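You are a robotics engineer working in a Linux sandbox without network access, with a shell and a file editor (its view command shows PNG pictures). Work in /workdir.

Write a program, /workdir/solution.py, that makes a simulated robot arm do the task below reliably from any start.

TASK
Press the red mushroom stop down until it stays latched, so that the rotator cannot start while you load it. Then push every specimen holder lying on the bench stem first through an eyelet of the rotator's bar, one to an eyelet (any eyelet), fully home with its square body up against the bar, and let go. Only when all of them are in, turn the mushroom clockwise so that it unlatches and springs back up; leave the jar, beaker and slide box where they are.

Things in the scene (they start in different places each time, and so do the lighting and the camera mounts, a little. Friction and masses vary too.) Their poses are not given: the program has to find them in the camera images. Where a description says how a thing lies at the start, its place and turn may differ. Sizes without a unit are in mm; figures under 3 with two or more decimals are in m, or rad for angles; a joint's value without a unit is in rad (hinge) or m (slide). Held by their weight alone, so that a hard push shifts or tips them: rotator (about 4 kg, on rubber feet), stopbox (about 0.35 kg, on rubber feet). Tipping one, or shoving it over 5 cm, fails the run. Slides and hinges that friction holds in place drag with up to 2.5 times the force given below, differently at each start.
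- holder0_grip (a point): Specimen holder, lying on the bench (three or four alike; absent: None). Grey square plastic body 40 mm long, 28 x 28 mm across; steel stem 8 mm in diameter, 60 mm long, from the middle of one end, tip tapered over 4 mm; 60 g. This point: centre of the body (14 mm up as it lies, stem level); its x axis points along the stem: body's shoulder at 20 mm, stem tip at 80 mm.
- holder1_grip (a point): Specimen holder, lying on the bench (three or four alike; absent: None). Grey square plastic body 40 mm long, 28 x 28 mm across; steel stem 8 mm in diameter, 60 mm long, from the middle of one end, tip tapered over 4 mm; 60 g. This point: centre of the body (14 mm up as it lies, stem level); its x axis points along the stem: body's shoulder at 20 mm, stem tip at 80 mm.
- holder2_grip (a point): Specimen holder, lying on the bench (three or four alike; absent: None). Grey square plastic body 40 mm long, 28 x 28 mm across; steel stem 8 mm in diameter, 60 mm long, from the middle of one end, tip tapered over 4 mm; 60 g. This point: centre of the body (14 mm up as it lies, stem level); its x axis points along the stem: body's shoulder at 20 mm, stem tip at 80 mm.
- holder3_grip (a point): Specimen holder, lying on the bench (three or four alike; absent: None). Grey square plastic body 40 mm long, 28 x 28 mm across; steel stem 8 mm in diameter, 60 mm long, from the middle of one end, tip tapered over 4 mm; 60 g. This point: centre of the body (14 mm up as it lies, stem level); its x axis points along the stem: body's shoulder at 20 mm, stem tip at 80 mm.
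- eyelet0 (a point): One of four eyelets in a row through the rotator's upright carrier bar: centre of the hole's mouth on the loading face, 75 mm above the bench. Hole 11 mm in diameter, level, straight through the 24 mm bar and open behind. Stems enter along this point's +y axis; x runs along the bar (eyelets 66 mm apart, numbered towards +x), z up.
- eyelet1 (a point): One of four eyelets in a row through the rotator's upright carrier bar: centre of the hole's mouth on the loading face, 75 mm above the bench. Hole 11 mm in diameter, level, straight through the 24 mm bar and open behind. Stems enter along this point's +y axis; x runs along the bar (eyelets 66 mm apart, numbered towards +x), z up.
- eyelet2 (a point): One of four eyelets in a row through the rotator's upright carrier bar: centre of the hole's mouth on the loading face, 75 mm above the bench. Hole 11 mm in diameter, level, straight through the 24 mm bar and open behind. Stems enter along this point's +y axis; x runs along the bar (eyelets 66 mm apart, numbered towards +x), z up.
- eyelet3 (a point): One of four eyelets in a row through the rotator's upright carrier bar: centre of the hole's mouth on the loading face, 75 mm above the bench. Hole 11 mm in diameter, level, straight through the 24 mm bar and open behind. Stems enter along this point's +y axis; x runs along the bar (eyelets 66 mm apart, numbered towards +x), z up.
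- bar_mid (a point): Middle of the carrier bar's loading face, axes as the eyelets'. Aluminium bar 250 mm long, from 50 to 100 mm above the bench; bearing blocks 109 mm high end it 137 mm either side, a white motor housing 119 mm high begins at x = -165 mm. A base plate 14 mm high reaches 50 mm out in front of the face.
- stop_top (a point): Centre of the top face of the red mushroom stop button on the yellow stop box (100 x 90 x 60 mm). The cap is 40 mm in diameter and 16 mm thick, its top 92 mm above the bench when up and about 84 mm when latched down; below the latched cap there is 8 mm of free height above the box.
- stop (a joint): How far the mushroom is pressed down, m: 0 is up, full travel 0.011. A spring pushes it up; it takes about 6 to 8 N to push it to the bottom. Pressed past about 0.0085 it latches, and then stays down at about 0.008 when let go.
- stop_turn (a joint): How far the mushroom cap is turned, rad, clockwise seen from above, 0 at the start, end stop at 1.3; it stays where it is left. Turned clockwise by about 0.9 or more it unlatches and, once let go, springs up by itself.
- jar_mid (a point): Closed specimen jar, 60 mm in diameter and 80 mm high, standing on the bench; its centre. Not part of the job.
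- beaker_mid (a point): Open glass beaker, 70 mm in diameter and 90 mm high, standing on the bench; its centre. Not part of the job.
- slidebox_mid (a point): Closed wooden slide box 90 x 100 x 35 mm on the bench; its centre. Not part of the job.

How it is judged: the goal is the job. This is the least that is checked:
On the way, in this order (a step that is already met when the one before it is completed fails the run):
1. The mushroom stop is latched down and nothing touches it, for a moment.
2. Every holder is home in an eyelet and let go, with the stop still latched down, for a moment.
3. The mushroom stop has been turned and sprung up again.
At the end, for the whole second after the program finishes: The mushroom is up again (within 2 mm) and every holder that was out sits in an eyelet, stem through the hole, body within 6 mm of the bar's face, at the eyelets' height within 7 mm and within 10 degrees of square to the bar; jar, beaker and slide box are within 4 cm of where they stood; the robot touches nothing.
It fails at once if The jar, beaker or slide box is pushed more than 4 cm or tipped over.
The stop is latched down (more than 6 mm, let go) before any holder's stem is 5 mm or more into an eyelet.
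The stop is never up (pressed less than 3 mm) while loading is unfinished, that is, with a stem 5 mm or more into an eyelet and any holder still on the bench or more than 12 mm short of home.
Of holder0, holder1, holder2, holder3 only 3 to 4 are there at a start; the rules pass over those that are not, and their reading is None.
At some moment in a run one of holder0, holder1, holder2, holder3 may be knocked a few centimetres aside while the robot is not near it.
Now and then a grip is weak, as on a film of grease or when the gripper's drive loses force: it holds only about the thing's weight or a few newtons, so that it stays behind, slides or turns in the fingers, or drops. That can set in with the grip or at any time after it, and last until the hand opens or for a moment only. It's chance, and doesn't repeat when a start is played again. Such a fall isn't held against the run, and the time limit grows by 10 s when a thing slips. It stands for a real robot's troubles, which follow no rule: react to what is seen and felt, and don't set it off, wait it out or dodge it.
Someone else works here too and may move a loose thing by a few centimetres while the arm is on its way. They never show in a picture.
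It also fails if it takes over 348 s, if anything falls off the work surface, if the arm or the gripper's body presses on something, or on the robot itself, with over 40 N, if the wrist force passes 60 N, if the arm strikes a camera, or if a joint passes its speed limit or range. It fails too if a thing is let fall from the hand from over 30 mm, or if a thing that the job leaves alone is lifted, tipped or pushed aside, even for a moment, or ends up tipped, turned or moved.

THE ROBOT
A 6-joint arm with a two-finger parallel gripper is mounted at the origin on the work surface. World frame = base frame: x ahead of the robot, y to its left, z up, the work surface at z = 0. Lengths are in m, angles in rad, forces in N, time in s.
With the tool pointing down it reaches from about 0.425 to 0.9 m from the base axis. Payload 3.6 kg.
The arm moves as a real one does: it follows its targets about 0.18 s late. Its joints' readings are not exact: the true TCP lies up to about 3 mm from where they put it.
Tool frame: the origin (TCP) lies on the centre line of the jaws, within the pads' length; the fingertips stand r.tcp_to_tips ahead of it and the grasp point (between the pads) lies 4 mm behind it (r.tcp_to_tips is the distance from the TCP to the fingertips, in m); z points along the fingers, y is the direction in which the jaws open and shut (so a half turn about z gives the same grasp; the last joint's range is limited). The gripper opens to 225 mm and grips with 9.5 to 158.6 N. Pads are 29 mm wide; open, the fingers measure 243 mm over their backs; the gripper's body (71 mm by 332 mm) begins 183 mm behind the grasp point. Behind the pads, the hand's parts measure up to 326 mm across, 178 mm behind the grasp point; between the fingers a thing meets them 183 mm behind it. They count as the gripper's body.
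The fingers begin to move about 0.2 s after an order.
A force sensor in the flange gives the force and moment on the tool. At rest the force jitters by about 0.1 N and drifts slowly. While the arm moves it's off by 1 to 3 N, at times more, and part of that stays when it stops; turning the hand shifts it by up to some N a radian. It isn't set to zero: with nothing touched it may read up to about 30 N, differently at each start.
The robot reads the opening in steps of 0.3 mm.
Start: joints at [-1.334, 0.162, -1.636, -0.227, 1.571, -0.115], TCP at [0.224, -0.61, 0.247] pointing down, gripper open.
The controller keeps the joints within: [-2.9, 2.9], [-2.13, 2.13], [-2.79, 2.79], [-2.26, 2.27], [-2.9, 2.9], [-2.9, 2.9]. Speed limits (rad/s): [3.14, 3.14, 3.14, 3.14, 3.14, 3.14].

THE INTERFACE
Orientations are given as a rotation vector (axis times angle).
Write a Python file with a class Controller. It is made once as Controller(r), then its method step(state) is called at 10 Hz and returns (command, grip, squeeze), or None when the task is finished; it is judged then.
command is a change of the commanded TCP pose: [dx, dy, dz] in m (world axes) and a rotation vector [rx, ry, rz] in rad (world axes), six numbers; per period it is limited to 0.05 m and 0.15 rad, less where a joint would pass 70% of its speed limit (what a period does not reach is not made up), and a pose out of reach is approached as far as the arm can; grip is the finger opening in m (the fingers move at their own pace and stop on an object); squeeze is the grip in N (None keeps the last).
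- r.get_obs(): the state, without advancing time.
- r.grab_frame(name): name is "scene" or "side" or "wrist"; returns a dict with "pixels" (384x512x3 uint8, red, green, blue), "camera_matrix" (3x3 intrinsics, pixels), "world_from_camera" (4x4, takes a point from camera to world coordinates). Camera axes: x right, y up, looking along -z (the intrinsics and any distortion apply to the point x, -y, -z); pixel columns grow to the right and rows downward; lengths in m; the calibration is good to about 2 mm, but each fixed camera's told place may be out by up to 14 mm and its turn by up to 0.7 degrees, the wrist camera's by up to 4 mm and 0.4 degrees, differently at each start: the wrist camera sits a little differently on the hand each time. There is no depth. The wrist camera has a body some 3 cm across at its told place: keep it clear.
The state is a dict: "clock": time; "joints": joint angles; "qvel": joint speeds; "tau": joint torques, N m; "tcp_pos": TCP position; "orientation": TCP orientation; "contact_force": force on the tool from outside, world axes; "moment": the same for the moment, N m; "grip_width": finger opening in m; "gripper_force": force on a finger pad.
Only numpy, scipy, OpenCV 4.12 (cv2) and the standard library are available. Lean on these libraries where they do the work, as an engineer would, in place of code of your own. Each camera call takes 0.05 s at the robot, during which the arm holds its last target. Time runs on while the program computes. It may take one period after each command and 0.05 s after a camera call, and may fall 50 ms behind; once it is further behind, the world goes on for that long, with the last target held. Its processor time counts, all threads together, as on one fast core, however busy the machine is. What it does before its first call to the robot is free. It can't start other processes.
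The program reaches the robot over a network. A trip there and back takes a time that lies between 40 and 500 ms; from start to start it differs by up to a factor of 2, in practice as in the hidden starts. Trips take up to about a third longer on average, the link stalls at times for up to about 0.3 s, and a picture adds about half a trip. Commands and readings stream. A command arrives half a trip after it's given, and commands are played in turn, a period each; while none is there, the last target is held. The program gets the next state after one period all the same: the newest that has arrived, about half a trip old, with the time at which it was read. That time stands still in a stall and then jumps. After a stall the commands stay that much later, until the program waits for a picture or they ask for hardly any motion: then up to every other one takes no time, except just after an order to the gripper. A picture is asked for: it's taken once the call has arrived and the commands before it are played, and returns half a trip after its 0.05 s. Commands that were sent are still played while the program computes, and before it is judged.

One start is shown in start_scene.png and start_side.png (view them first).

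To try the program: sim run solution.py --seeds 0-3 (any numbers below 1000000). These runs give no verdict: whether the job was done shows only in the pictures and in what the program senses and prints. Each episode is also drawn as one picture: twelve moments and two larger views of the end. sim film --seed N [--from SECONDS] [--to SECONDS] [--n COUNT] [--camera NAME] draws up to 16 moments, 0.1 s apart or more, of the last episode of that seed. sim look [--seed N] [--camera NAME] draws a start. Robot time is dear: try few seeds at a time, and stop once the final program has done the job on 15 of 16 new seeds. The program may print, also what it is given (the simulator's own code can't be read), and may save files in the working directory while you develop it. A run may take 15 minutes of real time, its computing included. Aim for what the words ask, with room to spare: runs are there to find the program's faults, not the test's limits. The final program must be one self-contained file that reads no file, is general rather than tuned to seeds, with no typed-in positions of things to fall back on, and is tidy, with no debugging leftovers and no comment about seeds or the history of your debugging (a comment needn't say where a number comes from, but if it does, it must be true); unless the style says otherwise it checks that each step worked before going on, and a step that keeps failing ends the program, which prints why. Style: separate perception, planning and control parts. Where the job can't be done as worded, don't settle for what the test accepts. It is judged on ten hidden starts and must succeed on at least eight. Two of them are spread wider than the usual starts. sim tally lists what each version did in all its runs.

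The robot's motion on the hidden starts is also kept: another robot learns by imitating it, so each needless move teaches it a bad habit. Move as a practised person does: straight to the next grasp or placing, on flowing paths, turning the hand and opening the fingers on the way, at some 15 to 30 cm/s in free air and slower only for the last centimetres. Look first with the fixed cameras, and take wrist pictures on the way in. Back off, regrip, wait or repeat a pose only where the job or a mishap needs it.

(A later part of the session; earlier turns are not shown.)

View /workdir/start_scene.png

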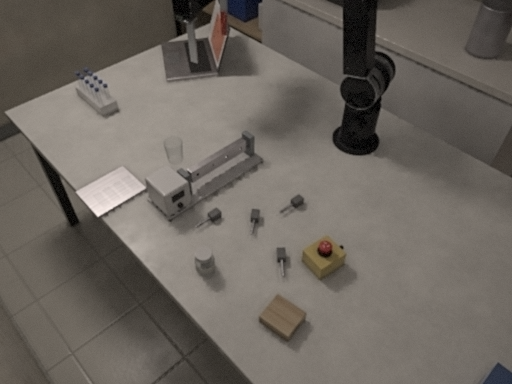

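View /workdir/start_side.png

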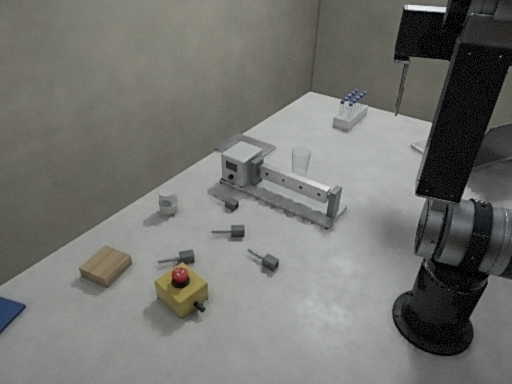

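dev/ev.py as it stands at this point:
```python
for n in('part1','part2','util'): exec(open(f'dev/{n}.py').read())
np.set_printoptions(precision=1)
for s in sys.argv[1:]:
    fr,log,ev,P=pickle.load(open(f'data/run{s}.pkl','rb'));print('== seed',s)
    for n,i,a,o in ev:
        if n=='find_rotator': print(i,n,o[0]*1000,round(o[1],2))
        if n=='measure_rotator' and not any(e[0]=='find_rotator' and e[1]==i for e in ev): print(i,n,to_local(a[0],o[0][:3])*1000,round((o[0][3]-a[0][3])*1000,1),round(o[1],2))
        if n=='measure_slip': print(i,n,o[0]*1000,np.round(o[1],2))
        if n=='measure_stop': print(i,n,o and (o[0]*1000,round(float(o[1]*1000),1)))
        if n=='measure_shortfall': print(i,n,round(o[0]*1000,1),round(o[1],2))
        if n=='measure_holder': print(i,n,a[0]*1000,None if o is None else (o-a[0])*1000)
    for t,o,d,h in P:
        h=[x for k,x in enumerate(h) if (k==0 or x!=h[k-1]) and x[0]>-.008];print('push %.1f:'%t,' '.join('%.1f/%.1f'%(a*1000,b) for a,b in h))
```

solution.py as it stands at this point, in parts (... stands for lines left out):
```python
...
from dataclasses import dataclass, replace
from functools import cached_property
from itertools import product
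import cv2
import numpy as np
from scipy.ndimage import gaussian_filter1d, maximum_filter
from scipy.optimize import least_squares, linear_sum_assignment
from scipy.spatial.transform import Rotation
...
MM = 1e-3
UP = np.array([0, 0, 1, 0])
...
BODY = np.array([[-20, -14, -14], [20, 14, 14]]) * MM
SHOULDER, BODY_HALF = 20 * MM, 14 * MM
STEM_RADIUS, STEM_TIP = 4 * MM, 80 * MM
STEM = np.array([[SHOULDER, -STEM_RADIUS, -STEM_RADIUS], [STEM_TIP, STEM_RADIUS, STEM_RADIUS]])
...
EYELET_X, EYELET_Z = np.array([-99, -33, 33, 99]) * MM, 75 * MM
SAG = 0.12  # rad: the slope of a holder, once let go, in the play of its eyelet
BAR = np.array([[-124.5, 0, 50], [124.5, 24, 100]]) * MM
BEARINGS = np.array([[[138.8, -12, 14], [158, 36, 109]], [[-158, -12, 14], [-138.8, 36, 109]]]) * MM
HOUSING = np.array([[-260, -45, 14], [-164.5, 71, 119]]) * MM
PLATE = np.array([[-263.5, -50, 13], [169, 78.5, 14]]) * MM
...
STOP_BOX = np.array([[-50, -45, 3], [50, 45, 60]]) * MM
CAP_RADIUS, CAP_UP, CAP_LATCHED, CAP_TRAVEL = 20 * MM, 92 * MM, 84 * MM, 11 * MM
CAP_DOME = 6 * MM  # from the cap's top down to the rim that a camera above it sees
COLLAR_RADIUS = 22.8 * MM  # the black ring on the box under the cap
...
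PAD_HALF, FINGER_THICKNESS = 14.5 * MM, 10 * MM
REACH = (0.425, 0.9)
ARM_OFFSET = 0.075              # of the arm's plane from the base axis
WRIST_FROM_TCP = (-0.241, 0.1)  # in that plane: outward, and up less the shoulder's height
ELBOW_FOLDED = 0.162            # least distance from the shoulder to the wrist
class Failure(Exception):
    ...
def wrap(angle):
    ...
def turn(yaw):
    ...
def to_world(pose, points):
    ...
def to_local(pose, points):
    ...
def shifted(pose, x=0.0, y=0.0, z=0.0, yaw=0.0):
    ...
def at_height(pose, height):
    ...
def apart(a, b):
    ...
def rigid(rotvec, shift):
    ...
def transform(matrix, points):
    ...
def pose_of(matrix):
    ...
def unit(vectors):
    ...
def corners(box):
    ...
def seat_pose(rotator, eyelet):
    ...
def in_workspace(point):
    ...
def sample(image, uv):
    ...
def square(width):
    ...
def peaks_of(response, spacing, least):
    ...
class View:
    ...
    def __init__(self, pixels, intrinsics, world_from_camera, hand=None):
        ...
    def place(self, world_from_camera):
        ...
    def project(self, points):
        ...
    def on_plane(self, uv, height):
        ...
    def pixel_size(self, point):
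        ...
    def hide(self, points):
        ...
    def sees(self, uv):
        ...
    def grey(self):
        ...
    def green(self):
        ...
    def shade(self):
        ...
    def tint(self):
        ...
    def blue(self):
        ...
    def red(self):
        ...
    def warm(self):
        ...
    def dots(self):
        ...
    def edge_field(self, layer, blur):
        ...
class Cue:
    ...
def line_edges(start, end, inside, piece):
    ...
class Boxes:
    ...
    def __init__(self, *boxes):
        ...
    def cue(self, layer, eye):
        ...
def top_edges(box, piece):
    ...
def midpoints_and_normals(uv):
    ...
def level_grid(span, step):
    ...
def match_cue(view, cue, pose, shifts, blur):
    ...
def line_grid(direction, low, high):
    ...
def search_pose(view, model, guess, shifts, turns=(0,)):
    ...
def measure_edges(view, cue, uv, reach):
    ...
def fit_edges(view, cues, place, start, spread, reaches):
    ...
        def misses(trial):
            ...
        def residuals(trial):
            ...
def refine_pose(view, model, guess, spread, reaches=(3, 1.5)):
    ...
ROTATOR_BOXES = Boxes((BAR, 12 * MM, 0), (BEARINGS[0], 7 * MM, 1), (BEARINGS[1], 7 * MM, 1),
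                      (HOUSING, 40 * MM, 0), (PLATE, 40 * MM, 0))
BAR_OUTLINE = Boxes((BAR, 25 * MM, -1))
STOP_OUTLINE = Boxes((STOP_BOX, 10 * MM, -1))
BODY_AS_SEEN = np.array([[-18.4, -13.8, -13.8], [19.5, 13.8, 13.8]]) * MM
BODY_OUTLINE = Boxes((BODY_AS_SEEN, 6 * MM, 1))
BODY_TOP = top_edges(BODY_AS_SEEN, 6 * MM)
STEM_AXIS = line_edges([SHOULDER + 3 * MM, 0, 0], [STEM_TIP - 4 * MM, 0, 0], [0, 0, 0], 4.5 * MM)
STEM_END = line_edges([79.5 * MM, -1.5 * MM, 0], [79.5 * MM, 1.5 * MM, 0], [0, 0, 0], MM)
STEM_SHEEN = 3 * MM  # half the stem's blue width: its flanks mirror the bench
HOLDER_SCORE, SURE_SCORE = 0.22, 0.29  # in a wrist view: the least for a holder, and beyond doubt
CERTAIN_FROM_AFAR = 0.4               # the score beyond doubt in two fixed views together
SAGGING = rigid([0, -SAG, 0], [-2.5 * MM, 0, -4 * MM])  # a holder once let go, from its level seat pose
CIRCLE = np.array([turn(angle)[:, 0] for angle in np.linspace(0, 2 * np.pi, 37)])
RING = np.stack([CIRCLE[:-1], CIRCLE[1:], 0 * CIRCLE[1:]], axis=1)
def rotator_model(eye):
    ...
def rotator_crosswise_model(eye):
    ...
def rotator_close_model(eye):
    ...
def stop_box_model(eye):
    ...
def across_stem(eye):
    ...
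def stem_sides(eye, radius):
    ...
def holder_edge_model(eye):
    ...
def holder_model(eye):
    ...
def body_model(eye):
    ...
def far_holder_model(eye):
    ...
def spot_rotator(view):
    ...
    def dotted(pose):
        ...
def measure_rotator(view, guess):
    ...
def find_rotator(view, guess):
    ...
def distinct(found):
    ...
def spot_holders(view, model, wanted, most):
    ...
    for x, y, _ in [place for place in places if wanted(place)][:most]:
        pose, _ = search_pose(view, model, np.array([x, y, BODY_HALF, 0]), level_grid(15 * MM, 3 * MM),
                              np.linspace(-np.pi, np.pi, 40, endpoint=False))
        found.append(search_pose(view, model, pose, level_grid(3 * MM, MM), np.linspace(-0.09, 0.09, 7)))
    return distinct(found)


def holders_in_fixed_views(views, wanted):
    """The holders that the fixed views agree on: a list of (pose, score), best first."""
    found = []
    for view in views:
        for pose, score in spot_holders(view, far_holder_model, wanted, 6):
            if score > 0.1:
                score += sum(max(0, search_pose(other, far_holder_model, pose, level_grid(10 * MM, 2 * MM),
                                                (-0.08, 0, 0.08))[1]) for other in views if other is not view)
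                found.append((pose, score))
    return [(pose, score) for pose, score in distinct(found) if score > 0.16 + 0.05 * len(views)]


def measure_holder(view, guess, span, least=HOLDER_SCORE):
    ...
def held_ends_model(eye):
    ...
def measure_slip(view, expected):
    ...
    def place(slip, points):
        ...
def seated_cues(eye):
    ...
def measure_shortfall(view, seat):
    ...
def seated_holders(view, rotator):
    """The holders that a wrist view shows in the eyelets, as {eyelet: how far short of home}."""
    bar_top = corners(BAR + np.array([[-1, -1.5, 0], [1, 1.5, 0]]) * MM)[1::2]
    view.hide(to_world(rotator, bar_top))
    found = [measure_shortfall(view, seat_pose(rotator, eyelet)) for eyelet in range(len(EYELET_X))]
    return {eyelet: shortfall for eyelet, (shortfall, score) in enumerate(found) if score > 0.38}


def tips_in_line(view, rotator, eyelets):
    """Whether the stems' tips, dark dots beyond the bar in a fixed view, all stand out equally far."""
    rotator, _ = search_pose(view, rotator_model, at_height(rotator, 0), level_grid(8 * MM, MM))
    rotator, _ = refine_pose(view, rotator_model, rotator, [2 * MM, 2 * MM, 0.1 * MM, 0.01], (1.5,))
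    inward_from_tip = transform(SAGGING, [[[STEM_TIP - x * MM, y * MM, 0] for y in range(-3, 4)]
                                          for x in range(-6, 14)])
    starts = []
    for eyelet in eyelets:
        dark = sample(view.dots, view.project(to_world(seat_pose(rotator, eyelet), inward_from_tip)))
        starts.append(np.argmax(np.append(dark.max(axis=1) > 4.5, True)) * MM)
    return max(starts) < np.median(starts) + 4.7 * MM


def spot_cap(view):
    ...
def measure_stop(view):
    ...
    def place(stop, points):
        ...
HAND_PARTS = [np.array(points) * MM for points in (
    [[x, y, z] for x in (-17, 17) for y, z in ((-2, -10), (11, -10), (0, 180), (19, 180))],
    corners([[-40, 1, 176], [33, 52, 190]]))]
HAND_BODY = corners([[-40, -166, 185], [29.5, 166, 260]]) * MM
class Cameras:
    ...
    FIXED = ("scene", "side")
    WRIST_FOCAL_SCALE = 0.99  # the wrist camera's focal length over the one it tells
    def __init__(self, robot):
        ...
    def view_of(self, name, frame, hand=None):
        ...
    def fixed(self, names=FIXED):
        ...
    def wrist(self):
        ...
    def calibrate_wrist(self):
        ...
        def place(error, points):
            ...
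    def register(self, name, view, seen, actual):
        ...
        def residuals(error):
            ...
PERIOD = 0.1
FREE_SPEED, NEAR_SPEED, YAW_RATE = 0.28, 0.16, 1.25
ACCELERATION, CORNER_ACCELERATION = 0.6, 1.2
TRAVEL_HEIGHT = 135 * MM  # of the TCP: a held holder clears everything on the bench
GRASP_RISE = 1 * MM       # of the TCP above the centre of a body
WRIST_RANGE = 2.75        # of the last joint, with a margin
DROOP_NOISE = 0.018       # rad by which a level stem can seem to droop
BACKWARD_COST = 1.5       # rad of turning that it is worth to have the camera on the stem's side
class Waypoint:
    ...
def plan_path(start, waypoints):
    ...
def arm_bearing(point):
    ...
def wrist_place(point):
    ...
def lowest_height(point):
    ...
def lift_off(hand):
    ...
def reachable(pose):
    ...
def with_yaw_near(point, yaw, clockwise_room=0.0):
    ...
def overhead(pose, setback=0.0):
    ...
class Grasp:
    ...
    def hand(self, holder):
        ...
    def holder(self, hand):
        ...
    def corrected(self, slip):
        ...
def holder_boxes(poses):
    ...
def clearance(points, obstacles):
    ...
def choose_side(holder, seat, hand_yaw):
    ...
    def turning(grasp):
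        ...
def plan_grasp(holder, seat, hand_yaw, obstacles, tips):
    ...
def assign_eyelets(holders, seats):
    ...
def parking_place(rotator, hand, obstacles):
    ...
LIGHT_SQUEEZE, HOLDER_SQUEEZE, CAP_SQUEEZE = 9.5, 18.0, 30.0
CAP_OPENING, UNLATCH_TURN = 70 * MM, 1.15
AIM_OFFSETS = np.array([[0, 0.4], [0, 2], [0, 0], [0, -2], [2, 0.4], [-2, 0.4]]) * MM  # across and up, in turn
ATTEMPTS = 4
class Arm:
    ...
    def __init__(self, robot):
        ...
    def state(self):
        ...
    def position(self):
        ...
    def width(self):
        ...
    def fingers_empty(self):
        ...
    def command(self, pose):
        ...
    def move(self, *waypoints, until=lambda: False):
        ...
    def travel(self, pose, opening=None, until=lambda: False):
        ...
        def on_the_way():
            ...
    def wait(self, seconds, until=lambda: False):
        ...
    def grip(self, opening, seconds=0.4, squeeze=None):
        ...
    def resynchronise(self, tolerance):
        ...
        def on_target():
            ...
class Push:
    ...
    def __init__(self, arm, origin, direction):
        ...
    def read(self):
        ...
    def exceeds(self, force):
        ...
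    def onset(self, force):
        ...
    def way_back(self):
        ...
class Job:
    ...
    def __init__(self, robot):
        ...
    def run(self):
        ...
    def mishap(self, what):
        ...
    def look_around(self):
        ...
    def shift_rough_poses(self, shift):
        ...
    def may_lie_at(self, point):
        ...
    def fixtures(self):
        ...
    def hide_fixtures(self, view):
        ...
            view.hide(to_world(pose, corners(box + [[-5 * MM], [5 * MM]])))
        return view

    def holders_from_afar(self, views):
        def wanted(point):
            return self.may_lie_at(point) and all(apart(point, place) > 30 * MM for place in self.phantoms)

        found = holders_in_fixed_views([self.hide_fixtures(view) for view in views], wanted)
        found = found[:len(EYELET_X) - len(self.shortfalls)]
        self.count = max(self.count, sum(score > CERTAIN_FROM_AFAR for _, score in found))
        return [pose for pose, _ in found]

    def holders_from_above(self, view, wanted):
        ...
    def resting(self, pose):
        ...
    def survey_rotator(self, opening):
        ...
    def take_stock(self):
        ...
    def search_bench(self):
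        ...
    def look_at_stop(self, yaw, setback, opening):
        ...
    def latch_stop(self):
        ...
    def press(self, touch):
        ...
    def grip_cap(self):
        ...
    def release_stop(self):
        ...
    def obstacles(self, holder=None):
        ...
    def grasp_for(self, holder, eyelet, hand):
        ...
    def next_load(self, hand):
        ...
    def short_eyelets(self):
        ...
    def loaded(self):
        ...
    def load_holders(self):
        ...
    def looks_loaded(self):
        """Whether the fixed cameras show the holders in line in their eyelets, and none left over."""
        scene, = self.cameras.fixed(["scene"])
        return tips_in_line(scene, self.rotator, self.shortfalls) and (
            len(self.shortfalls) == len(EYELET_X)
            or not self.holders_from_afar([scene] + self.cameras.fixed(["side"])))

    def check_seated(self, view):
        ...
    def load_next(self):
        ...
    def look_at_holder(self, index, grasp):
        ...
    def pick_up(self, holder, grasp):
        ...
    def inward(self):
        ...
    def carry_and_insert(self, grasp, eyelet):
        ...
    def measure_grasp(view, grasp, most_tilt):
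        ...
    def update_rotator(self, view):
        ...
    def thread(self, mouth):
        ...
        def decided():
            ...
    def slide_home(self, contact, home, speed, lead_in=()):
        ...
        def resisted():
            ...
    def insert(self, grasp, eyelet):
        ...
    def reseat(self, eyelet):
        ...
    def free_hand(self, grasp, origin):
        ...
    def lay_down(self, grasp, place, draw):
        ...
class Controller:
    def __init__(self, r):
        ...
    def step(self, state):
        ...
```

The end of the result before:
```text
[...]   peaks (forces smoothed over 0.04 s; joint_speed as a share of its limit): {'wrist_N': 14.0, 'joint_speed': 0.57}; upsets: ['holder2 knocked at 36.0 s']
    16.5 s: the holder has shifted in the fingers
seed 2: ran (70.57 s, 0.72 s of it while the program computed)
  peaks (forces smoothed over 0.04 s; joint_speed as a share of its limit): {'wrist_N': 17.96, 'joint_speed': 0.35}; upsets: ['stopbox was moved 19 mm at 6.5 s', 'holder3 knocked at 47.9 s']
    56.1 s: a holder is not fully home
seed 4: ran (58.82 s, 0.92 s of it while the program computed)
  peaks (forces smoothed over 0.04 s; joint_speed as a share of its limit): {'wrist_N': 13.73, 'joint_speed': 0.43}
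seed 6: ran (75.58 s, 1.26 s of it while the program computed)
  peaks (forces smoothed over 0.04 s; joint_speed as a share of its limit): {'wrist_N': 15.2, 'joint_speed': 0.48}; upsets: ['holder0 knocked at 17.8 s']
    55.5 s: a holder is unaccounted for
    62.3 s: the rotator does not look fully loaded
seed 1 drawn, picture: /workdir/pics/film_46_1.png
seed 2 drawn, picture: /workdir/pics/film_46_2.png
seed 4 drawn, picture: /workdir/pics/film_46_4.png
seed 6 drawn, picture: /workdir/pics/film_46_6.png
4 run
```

```bash
cd /workdir && cat > dev/ev.py <<'E'
for n in('part1','part2','util'): exec(open(f'dev/{n}.py').read())
np.set_printoptions(precision=1)
for s in sys.argv[1:]:
    fr,log,ev,P=pickle.load(open(f'data/run{s}.pkl','rb'));print('== seed',s)
    L={}
    for n,i,a,o in ev:
        t=None
        if n=='find_rotator': t='FIND %s %.2f'%(o[0]*1000,o[1])
        if n=='measure_rotator' and not any(e[0]=='find_rotator' and e[1]==i for e in ev): t='rot %s %.0f %.2f'%(to_local(a[0],o[0][:3])*1000,(o[0][3]-a[0][3])*1000,o[1])
        if n=='measure_slip': t='slip %s %.2f'%(o[0]*1000,o[1])
        if n=='measure_stop': t='stop %s'%(o and str(o[0]*1000)+' %.1f'%(o[1]*1000))
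        if n=='measure_shortfall': t='%.1f/%.2f'%(o[0]*1000,o[1]) if o[1]>.15 else '-'
        if n=='measure_holder': t='holder %s %s'%(a[0]*1000,None if o is None else (o-a[0])*1000)
        if n=='tips_in_line': t='tips %s'%o
        if n=='holders_in_fixed_views': t='far '+' '.join('%.0f,%.0f:%.2f'%(*p[:2]*1000,q) for p,q in o)
        if t: L.setdefault((fr[i]['obs']['clock'],i),[]).append(' '.join(t.split()))
    for t,o,d,h in P:
        h=[x for k,x in enumerate(h) if (k==0 or x!=h[k-1]) and x[0]>-.008];L[t+.01,-1]=['   push '+' '.join('%.1f/%.1f'%(a*1000,b) for a,b in h[-6:])]
    for k in sorted(L): print('%.1f f%d'%k,' | '.join(L[k]))
E
python3 dev/ev.py 1 2 4 6
cat > dev/ends.py <<'E'
import cv2,glob,sys,os,numpy as np
ims=[]
for s in sys.argv[1:]:
    m=cv2.imread(max(glob.glob(f'pics/film_*_{s}.png'),key=os.path.getmtime))
    ims.append(cv2.putText(np.hstack([cv2.resize(m[450:675,900:1200],(600,450),interpolation=cv2.INTER_CUBIC),m[675:,150:450],m[675:,600:]]),s,(5,440),0,1,(0,255,255),2))
cv2.imwrite('m.png',np.vstack(ims))
E
python3 dev/ends.py 1 2 4 6
```

View /workdir/m.png

```text
== seed 1
0.9 f2 far 687,130:0.76 552,208:0.75 520,-107:0.72 444,153:0.60
4.1 f3 FIND [ 427.2 -240.4 -0.8 -2906.3] 0.70
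7.0 f4 stop [ 600.7 308.6 0. 2702.9] 90.3
7.0 f-1    push 12.3/5.8 12.9/11.5 12.8/4.9 11.8/3.7 9.0/0.9 6.6/-0.4
12.1 f5 holder [ 542. 209.4 12.3 -1660.8] [ 2.4 -6.4 -0. 14.2]
16.5 f6 slip [ 1. 0.6 -0.7 0.6 137.3] 0.94
16.6 f-1    push 69.2/0.9 72.3/0.4 74.3/0.3 78.4/0.4 80.0/1.2 82.0/1.3
22.3 f7 holder [ 392.3 -94.5 12.3 -1335.5] [ 1.5 -2.3 -0. 8.5]
25.6 f8 slip [-0.2 0.5 0.1 -0.8 3.4] 0.98 | rot [ 0.1 -0.5 -1.4] 0 0.59 | - | - | - | -
25.6 f-1    push -4.4/0.0 -4.0/-0.2 -2.4/0.5 -1.3/0.4 -0.0/0.3 2.3/-0.0
27.4 f-1    push 43.9/-0.9 53.0/-1.4 56.0/-1.1 58.3/-0.6 59.3/-0.3 60.1/3.9
31.7 f9 holder [ 509.4 -104.8 12.3 254.2] [ 0.3 -8.5 0. 2.7]
36.0 f10 slip [0. 0.5 0.6 2.1 4.1] 0.98 | rot [-0.3 0.9 0.6] -1 0.69 | - | - | 0.0/1.01 | -
36.0 f-1    push -6.1/0.0 -5.1/0.0 -3.0/0.3 -0.0/0.7 2.2/-0.1
37.8 f-1    push 32.3/0.5 40.3/0.9 49.2/-1.1 54.1/-0.4 55.1/-0.1 60.2/7.4
42.1 f11 holder [ 433.6 154.3 12.3 2543.3] None | holder [ 402.5 201.6 12.3 2513.3] [ 2.3 -1.2 -0. 11.6]
47.3 f12 slip [ 8.3 -0.3 -0.1 -3.9 0.9] 1.00
47.3 f-1    push -3.7/-0.3 -2.6/-0.8 -1.7/-0.7 -0.6/-0.6 -0.2/-0.7 1.8/-0.7
49.1 f-1    push 32.0/1.2 38.9/1.8 47.0/1.3 53.5/1.0 55.8/1.6 57.7/13.0
53.8 f13 holder [ 676.8 132. 12.3 -1795. ] [ 11. -7.6 -0. 134.3]
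58.1 f14 slip [ 0.3 -0.2 -0.2 -3. 6.1] 0.97
58.1 f-1    push -5.9/0.0 -4.9/0.0 -2.4/0.4 0.1/0.3 2.0/0.5
59.8 f-1    push 46.5/0.9 53.4/1.5 57.0/1.3 59.2/1.8 60.5/2.1 61.0/5.3
62.3 f15 - | 0.0/0.38 | -1.0/0.50 | -1.5/0.56
65.3 f16 stop [ 596.2 306.5 0. 2706.6] 84.4
66.9 f17 tips True
70.3 f18 stop [ 596. 307. 0. 2701.3] 91.4
== seed 2
0.9 f2 far 505,44:0.48 427,278:0.47 574,152:0.47 429,107:0.43
4.3 f3 FIND [ 533.2 -229.9 -2.1 2989.9] 0.67
7.3 f4 stop [ 430.1 365.1 0. 2873.1] 99.0
7.3 f-1    push 12.1/4.6 12.6/10.7 12.5/5.7 12.0/3.0 9.6/3.4 6.7/-0.5
12.3 f5 holder [417.3 263.5 12.2 127.1] [ -5.7 -4. -0. -38.5]
17.0 f6 slip [-0.2 0.2 0.8 -5.2 -0.7] 1.05 | rot [ 0.1 0.2 -0.4] -0 0.63 | - | - | - | -
17.0 f-1    push -7.6/0.0 -4.9/0.0 -3.1/0.4 -1.1/0.1 1.1/0.8
18.6 f-1    push 49.7/0.0 53.9/1.1 56.4/1.6 58.8/1.9 59.5/2.0 59.8/11.3
23.8 f7 holder [495.8 30. 12.2 718.3] [ -4.9 -4.3 0. -12. ]
28.9 f8 slip [-1.9 0.1 -0.2 -6.1 41.3] 1.00 | rot [-0.2 0.5 0.9] -0 0.70 | - | - | -0.5/0.53 | -
29.0 f-1    push -6.6/0.0 -4.2/0.0 -2.0/0.4 -0.1/0.3 1.6/0.5
30.6 f-1    push 52.8/1.9 55.3/2.5 56.9/1.8 58.8/2.0 59.7/3.1 59.9/9.8
36.6 f9 holder [419.6 92.9 12.2 344.2] [ -4.1 -6.4 0. -21.9]
41.5 f10 slip [0. 0.3 1.1 1.6 0.4] 1.00 | rot [ 0.2 -1.3 -0.8] 0 0.68 | - | 0.0/1.19 | 0.0/1.08 | -
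41.5 f-1    push -6.9/0.0 -3.9/0.4 -2.0/0.6 -0.4/0.4 1.5/0.3
43.1 f-1    push 49.2/-1.4 54.1/-0.2 56.3/0.6 58.3/0.9 59.5/1.0 59.7/11.1
47.6 f11 holder [ 564.6 137.3 12.2 -658.3] [-6.9 -3.5 0. 27.9]
51.9 f12 slip [ 0.7 0.2 0.7 -2.7 -12.7] 1.00 | rot [ 2.1 2.3 -0.2] 1 0.63 | - | 4.0/0.22 | 0.0/0.39 | -
52.0 f-1    push -6.3/0.0 -4.0/1.1 -1.7/1.2 0.0/0.7 1.7/1.2
53.6 f-1    push 49.0/-2.3 54.1/-0.7 56.9/-1.7 58.6/-1.5 59.6/2.5 59.7/6.2
56.1 f13 rot [-0.3 -0.5 1.3] -0 0.57 | 0.0/0.81 | 4.0/0.39 | -0.5/0.46 | -1.0/0.44
57.5 f-1    push -5.7/0.0 -2.6/-0.1 -0.3/0.5 1.0/0.7 2.7/0.4 3.3/3.7
60.8 f14 FIND [ 532.8 -230.1 -1.4 2990.1] 0.75 | 0.0/1.02 | -0.5/1.32 | 0.0/1.21 | -0.5/1.15
61.5 f16 far
64.4 f17 stop [ 427.4 362.6 0. 2893.4] 84.4
65.8 f18 tips True
69.2 f19 stop [ 427.7 362.1 0. 2872.2] 91.9
== seed 4
1.2 f2 far 554,173:0.79 559,248:0.75 578,41:0.57
5.0 f3 FIND [ 567.1 -214.7 -1.6 2986.6] 0.82
8.4 f4 stop [442.8 478.6 0. 256.7] 89.7
8.5 f-1    push 11.9/4.4 12.5/4.2 12.8/8.7 12.7/3.7 11.7/2.6 8.0/-0.5
14.0 f5 holder [568.9 254.9 12.2 755.4] [-1.8 -9.8 -0. 14. ]
19.4 f6 slip [ 1.6 0.5 0.5 -0.7 -9.1] 0.97 | rot [-0.5 -1.1 -0.1] 1 0.75 | - | - | - | -
19.4 f-1    push -6.0/0.0 -3.8/-0.2 -1.8/-0.2 0.2/-0.1 2.5/0.2
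21.2 f-1    push 53.4/-0.1 56.2/1.0 58.1/1.2 59.6/1.2 60.4/1.2 60.5/6.6
25.5 f7 holder [ 588.1 47.9 12.2 1787.9] [ 0.6 -13.2 -0. 33.4]
30.9 f8 slip [ 1.1 -0.6 -0.1 -1.3 -1.8] 0.85
30.9 f-1    push -6.0/0.0 -2.4/0.3 -0.7/0.4 1.0/0.5 2.5/-0.2
32.7 f-1    push 60.5/1.3 60.8/1.3 61.1/1.4 61.2/2.7 61.2/2.9 61.2/3.5
37.9 f9 holder [564.3 179.5 12.2 501.2] [ -1. -11.2 -0. 39.3]
43.0 f10 slip [ 1.6 0.3 0.3 -7.4 5.9] 0.81 | rot [-0. 0.7 0.1] -0 0.72 | - | 0.0/1.28 | - | -0.5/0.94
43.1 f-1    push -5.4/0.0 -3.7/0.2 -1.3/0.1 1.1/0.2
44.8 f-1    push 50.3/1.0 56.5/1.3 58.1/1.2 59.2/1.6 59.7/1.5 60.1/8.1
47.7 f11 rot [0.7 0.4 0. ] 0 0.66 | - | 0.0/1.27 | 0.0/1.36 | 0.0/0.61
51.5 f12 stop [441. 476. 0. 240.5] 85.0
53.1 f13 tips True
53.6 f14 far
57.4 f15 stop [441.9 475.6 0. 274.5] 93.2
== seed 6
1.3 f2 far 613,140:0.74 712,-77:0.70 434,70:0.69 516,38:0.51
4.8 f3 FIND [ 522.6 -220.2 -1.2 3117.2] 0.83
7.7 f4 stop [ 571.2 311.4 0. 2864.5] 89.6
7.7 f-1    push 12.3/4.9 12.7/5.3 12.9/11.4 12.7/5.9 12.1/2.9 8.3/-0.8
13.1 f5 holder [ 603. 153. 11.9 -1353.7] [ -5.2 -14.2 -0. 17.8]
17.3 f6 slip [-1.2 0.3 1.1 -6.8 4.8] 0.99 | rot [-0.4 0.3 -0.5] 0 0.70 | - | - | - | -
17.3 f-1    push -6.6/0.0 -4.7/0.0 -2.6/-0.3 -1.0/0.0 0.2/-0.3 1.7/0.1
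19.1 f-1    push 42.1/0.9 46.0/1.8 57.6/1.2 59.2/1.4 60.2/3.2 60.2/5.2
23.4 f7 holder [ 701.4 -64.1 11.9 -2767.4] [ -1.2 -12.5 -0. -5.4]
27.6 f8 slip [ 2.2 0.1 0.4 -5.6 -1.6] 0.90 | rot [-0.5 0.7 0.6] 0 0.72 | - | 0.0/0.89 | - | -
27.6 f-1    push -4.0/0.6 -2.1/0.4 0.0/-0.1 1.7/-0.5
29.4 f-1    push 48.7/1.2 54.4/1.1 56.6/1.2 58.0/2.0 59.6/1.6 60.1/6.7
34.8 f9 holder [ 505.7 50.5 11.9 1069.6] [ 1.7 -15.1 -0. -23.7]
40.1 f10 slip [ 2.2 0.3 0.7 -5.9 0.9] 0.99 | rot [ 0.8 -1.6 -0.6] -0 0.72 | 0.5/0.68 | 0.0/1.35 | - | -
40.1 f-1    push -5.7/0.0 -3.5/-0.0 -1.6/0.0 -0.0/0.3 1.6/0.2 2.7/0.3
41.9 f-1    push 44.2/1.5 51.1/1.3 56.9/1.7 59.1/1.6 60.2/1.9 60.5/7.0
46.4 f11 holder [ 424. 82.8 11.9 -1413.7] None | holder [ 438.8 128. 11.9 -1099.6] [ 0.1 1.4 -0. -6.3] | holder [ 461.2 67.5 11.9 2109.1] None
50.8 f12 slip [ 1.7 0.3 0.7 -3.6 -20.2] 0.99 | rot [ 0. -0.7 -0.3] 0 0.71 | 0.5/0.59 | 0.5/0.76 | 0.5/1.25 | -
50.9 f-1    push -6.6/0.0 -6.0/0.0 -1.8/0.2 -0.4/-0.6 0.8/-0.0 1.9/0.1
52.7 f-1    push 53.8/0.0 56.9/1.1 58.5/1.5 59.5/1.7 60.2/1.6 60.3/6.5
55.5 f13 rot [0.7 0.5 0.6] 1 0.63 | 0.5/0.38 | 0.0/0.48 | 0.0/1.31 | 0.5/1.43
57.2 f14 FIND [ 522.8 -220.4 -1.3 3117. ] 0.88 | 0.5/1.06 | 0.0/1.22 | -0.5/1.05 | 0.5/1.21
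58.0 f16 far
60.7 f17 stop [ 567.4 309.8 0. 2870.8] 83.9
62.3 f18 tips False
65.4 f19 FIND [ 523. -220.1 -1.2 3119.2] 0.74 | 0.0/1.01 | 0.0/1.26 | -0.5/0.96 | 0.5/1.28
66.3 f21 far
69.2 f22 stop [ 567.8 310. 0. 2872.5] 83.9
74.1 f23 stop [ 568.9 309.4 0. 2864.1] 92.8
```

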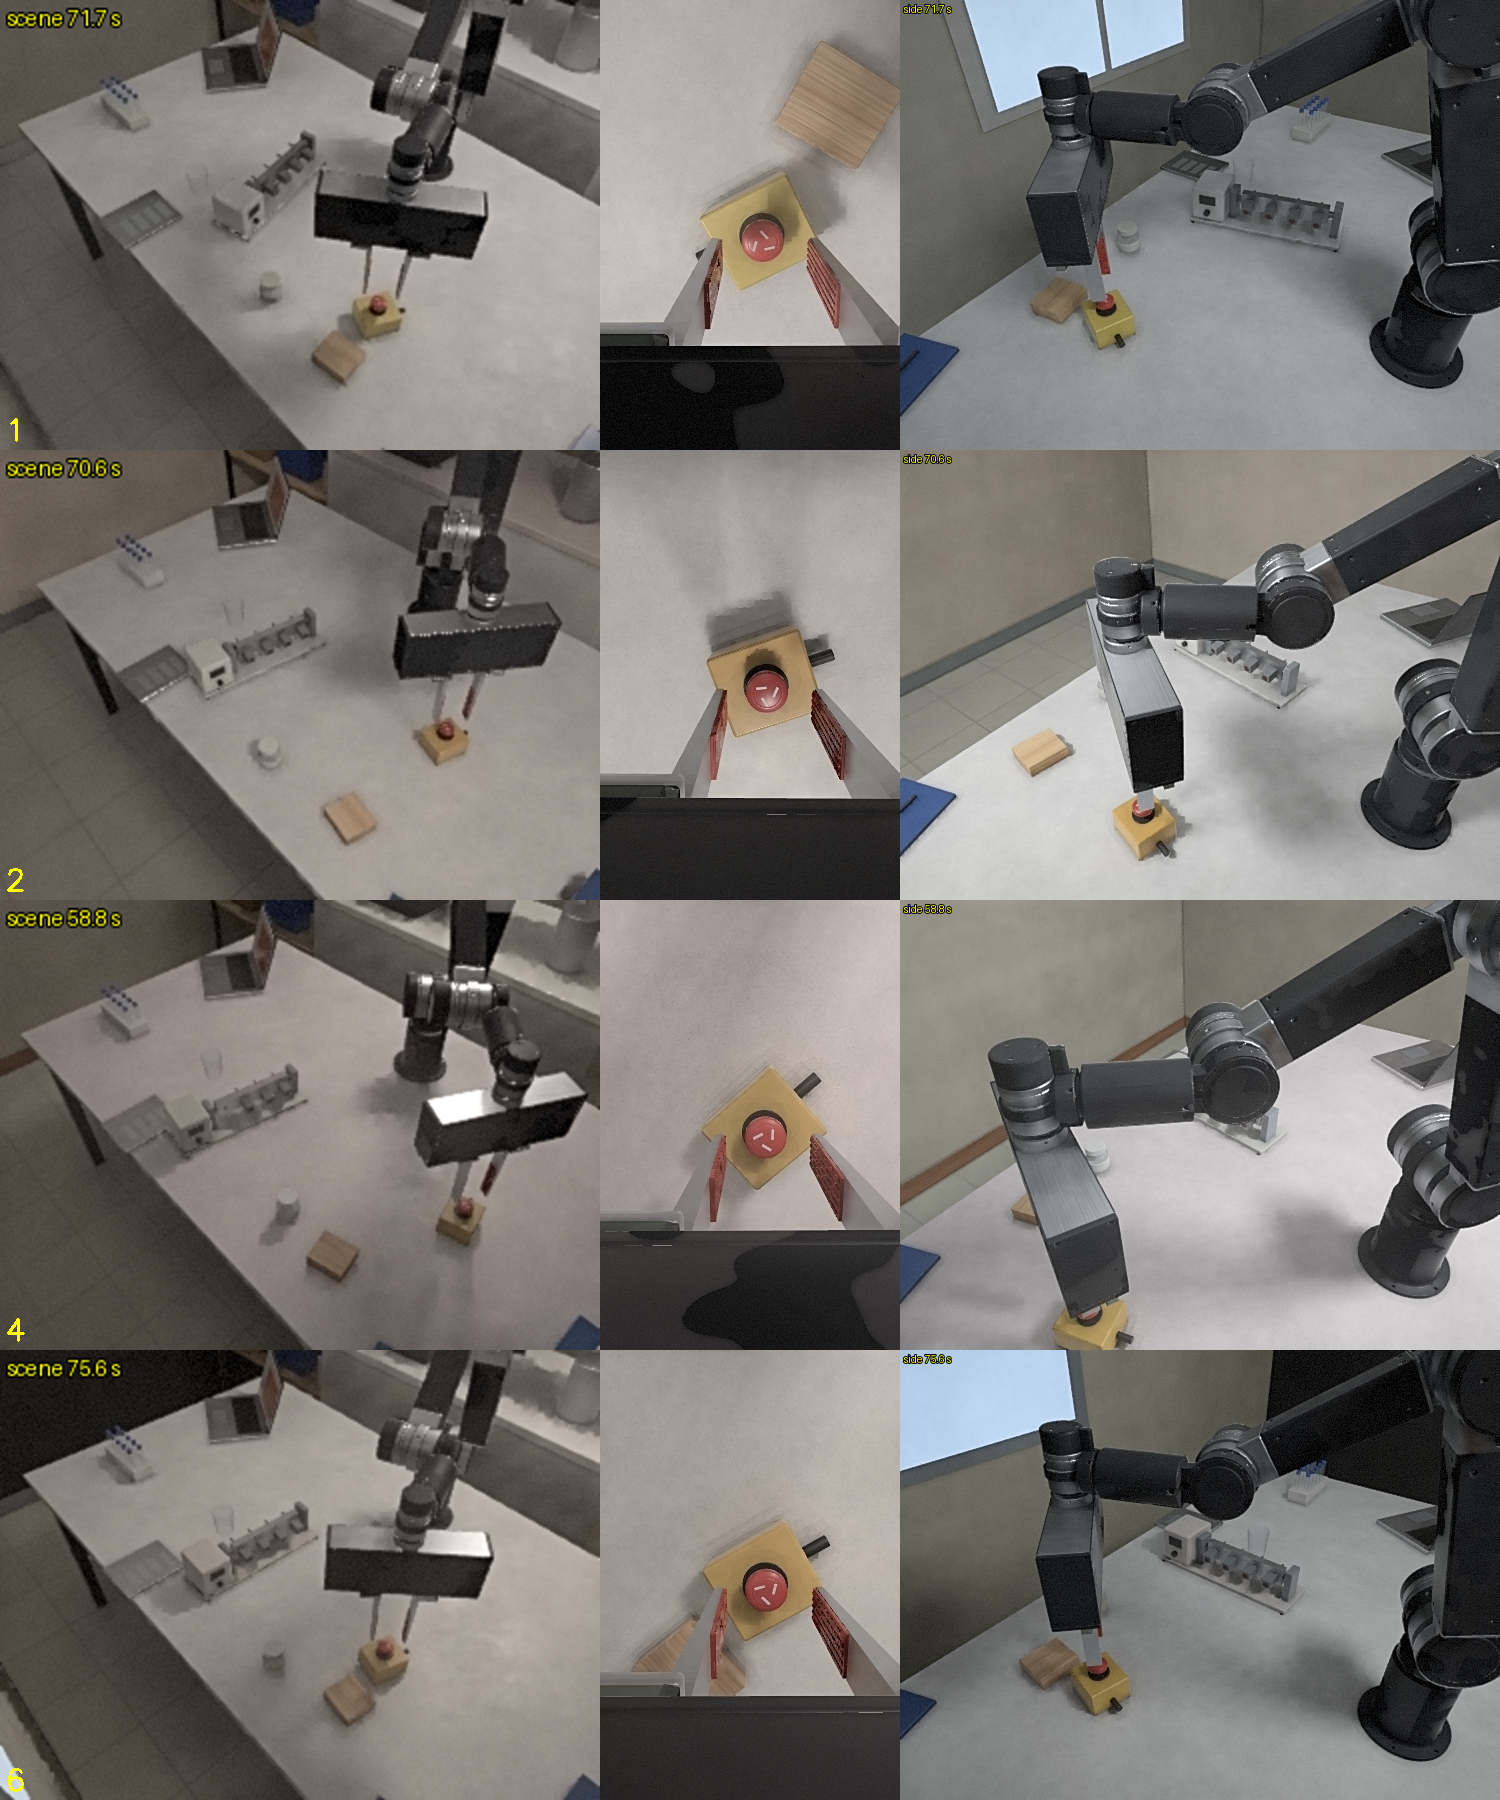

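```bash
cd /workdir && cat > dev/c6.py <<'E'
for n in('part1','part2','util'): exec(open(f'dev/{n}.py').read())
ims=[]
for a in sys.argv[1:]:
    s,i=map(int,a.split(':'))
    fr,log,ev,P=pickle.load(open(f'data/run{s}.pkl','rb'));c,W=cams(fr);v=W(fr[i]);im=big(v,2)
    for n,j,A,o in ev:
        if j!=i: continue
        if n=='measure_shortfall':
            for q in seated_cues(to_local(A[0],v.eye))[:3]+seated_cues(to_local(A[0],v.eye))[5:]: paint(im,v.project(to_world(A[0],q.edges)),2)
        if n=='measure_holder' and o is not None: show(im,v,holder_edge_model,o,2)
        if n=='measure_slip': show(im,v,held_ends_model,shifted(A[0],*o[0][:4]),2,(0,0,255))
    ims.append(im)
cv2.imwrite('m.png',grid(ims,2))
E
python3 dev/c3.py 6 1; cp m.png m2.png; python3 dev/c6.py 2:12 6:13 1:11 1:12
```

View /workdir/m.png

View /workdir/m2.png

```text
6 0 0.52 0.89
    -6 -3 [0. 0. 0. 0. 0. 0. 0. 0. 0. 0. 0. 0. 0. 0. 0. 0. 0. 0. 0. 0. 0. 0.] [37.]
    15 -3 [0. 0. 0. 0. 0. 0. 0. 0. 0. 0. 0. 0. 0. 0. 0. 0. 1. 1. 2. 3. 3. 4.] [43.]
    -6 3 [0. 0. 0. 0. 0. 0. 0. 0. 0. 0. 0. 0. 0. 0. 0. 0. 0. 0. 0. 0. 0. 0.] [46.]
    15 2 [0. 0. 0. 0. 0. 0. 0. 0. 0. 0. 0. 0. 0. 0. 1. 1. 2. 3. 3. 3. 4. 4.] [37.]
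6 18 0.37 0.8
    3 -2 [ 1.  2.  3.  5.  8. 11. 14. 15. 15. 15. 14. 13. 11.  9.  8.  8.  7.  6.  4.  2.  1.  0.] [0.]
    1 -3 [ 0.  1.  2.  3.  4.  6.  8. 10.  9.  8.  7.  6.  5.  4.  4.  5.  7.  8.  6.  5.  5.  5.] [0.]
    0 -2 [ 0.  2.  4.  8. 13. 19. 21. 21. 20. 19. 18. 18. 15. 10.  6.  3.  1.  0.  0.  0.  0.  0.] [0.]
    14 1 [0. 0. 0. 0. 0. 1. 1. 1. 1. 2. 2. 2. 2. 2. 3. 4. 6. 6. 7. 7. 8. 7.] [0.]
1 0 0.47 0.83
    15 0 [0. 0. 0. 0. 0. 0. 0. 0. 0. 0. 0. 0. 0. 0. 0. 0. 0. 0. 0. 0. 0. 1.] [13.]
    -6 -1 [1. 1. 1. 0. 0. 0. 0. 0. 0. 0. 0. 0. 0. 0. 0. 0. 0. 0. 0. 0. 0. 1.] [14.]
    -6 3 [1. 0. 0. 0. 0. 0. 0. 0. 0. 0. 0. 0. 0. 0. 0. 0. 0. 0. 0. 0. 0. 0.] [9.]
    -6 3 [0. 0. 0. 0. 0. 0. 0. 0. 0. 0. 0. 0. 0. 0. 0. 0. 0. 0. 0. 0. 0. 0.] [23.]
1 17 0.33 0.81
    4 -3 [0. 0. 0. 0. 0. 0. 1. 2. 3. 4. 4. 3. 3. 2. 1. 0. 0. 0. 0. 0. 0. 0.] [0.]
    4 -3 [ 0.  0.  0.  0.  1.  3.  5.  8. 11. 12. 13. 12. 11.  9.  8.  8.  9. 11.  9.  8.  8.  9.] [0.]
    3 -3 [ 0.  0.  1.  3.  5.  7. 11. 16. 19. 19. 16. 12.  9.  6.  4.  3.  2.  2.  2.  3.  4.  3.] [0.]
    4 -3 [ 0.  0.  0.  0.  1.  3.  6.  9. 13. 16. 16. 15. 13.  8.  5.  2.  1.  0.  0.  1.  2.  4.] [0.]
```

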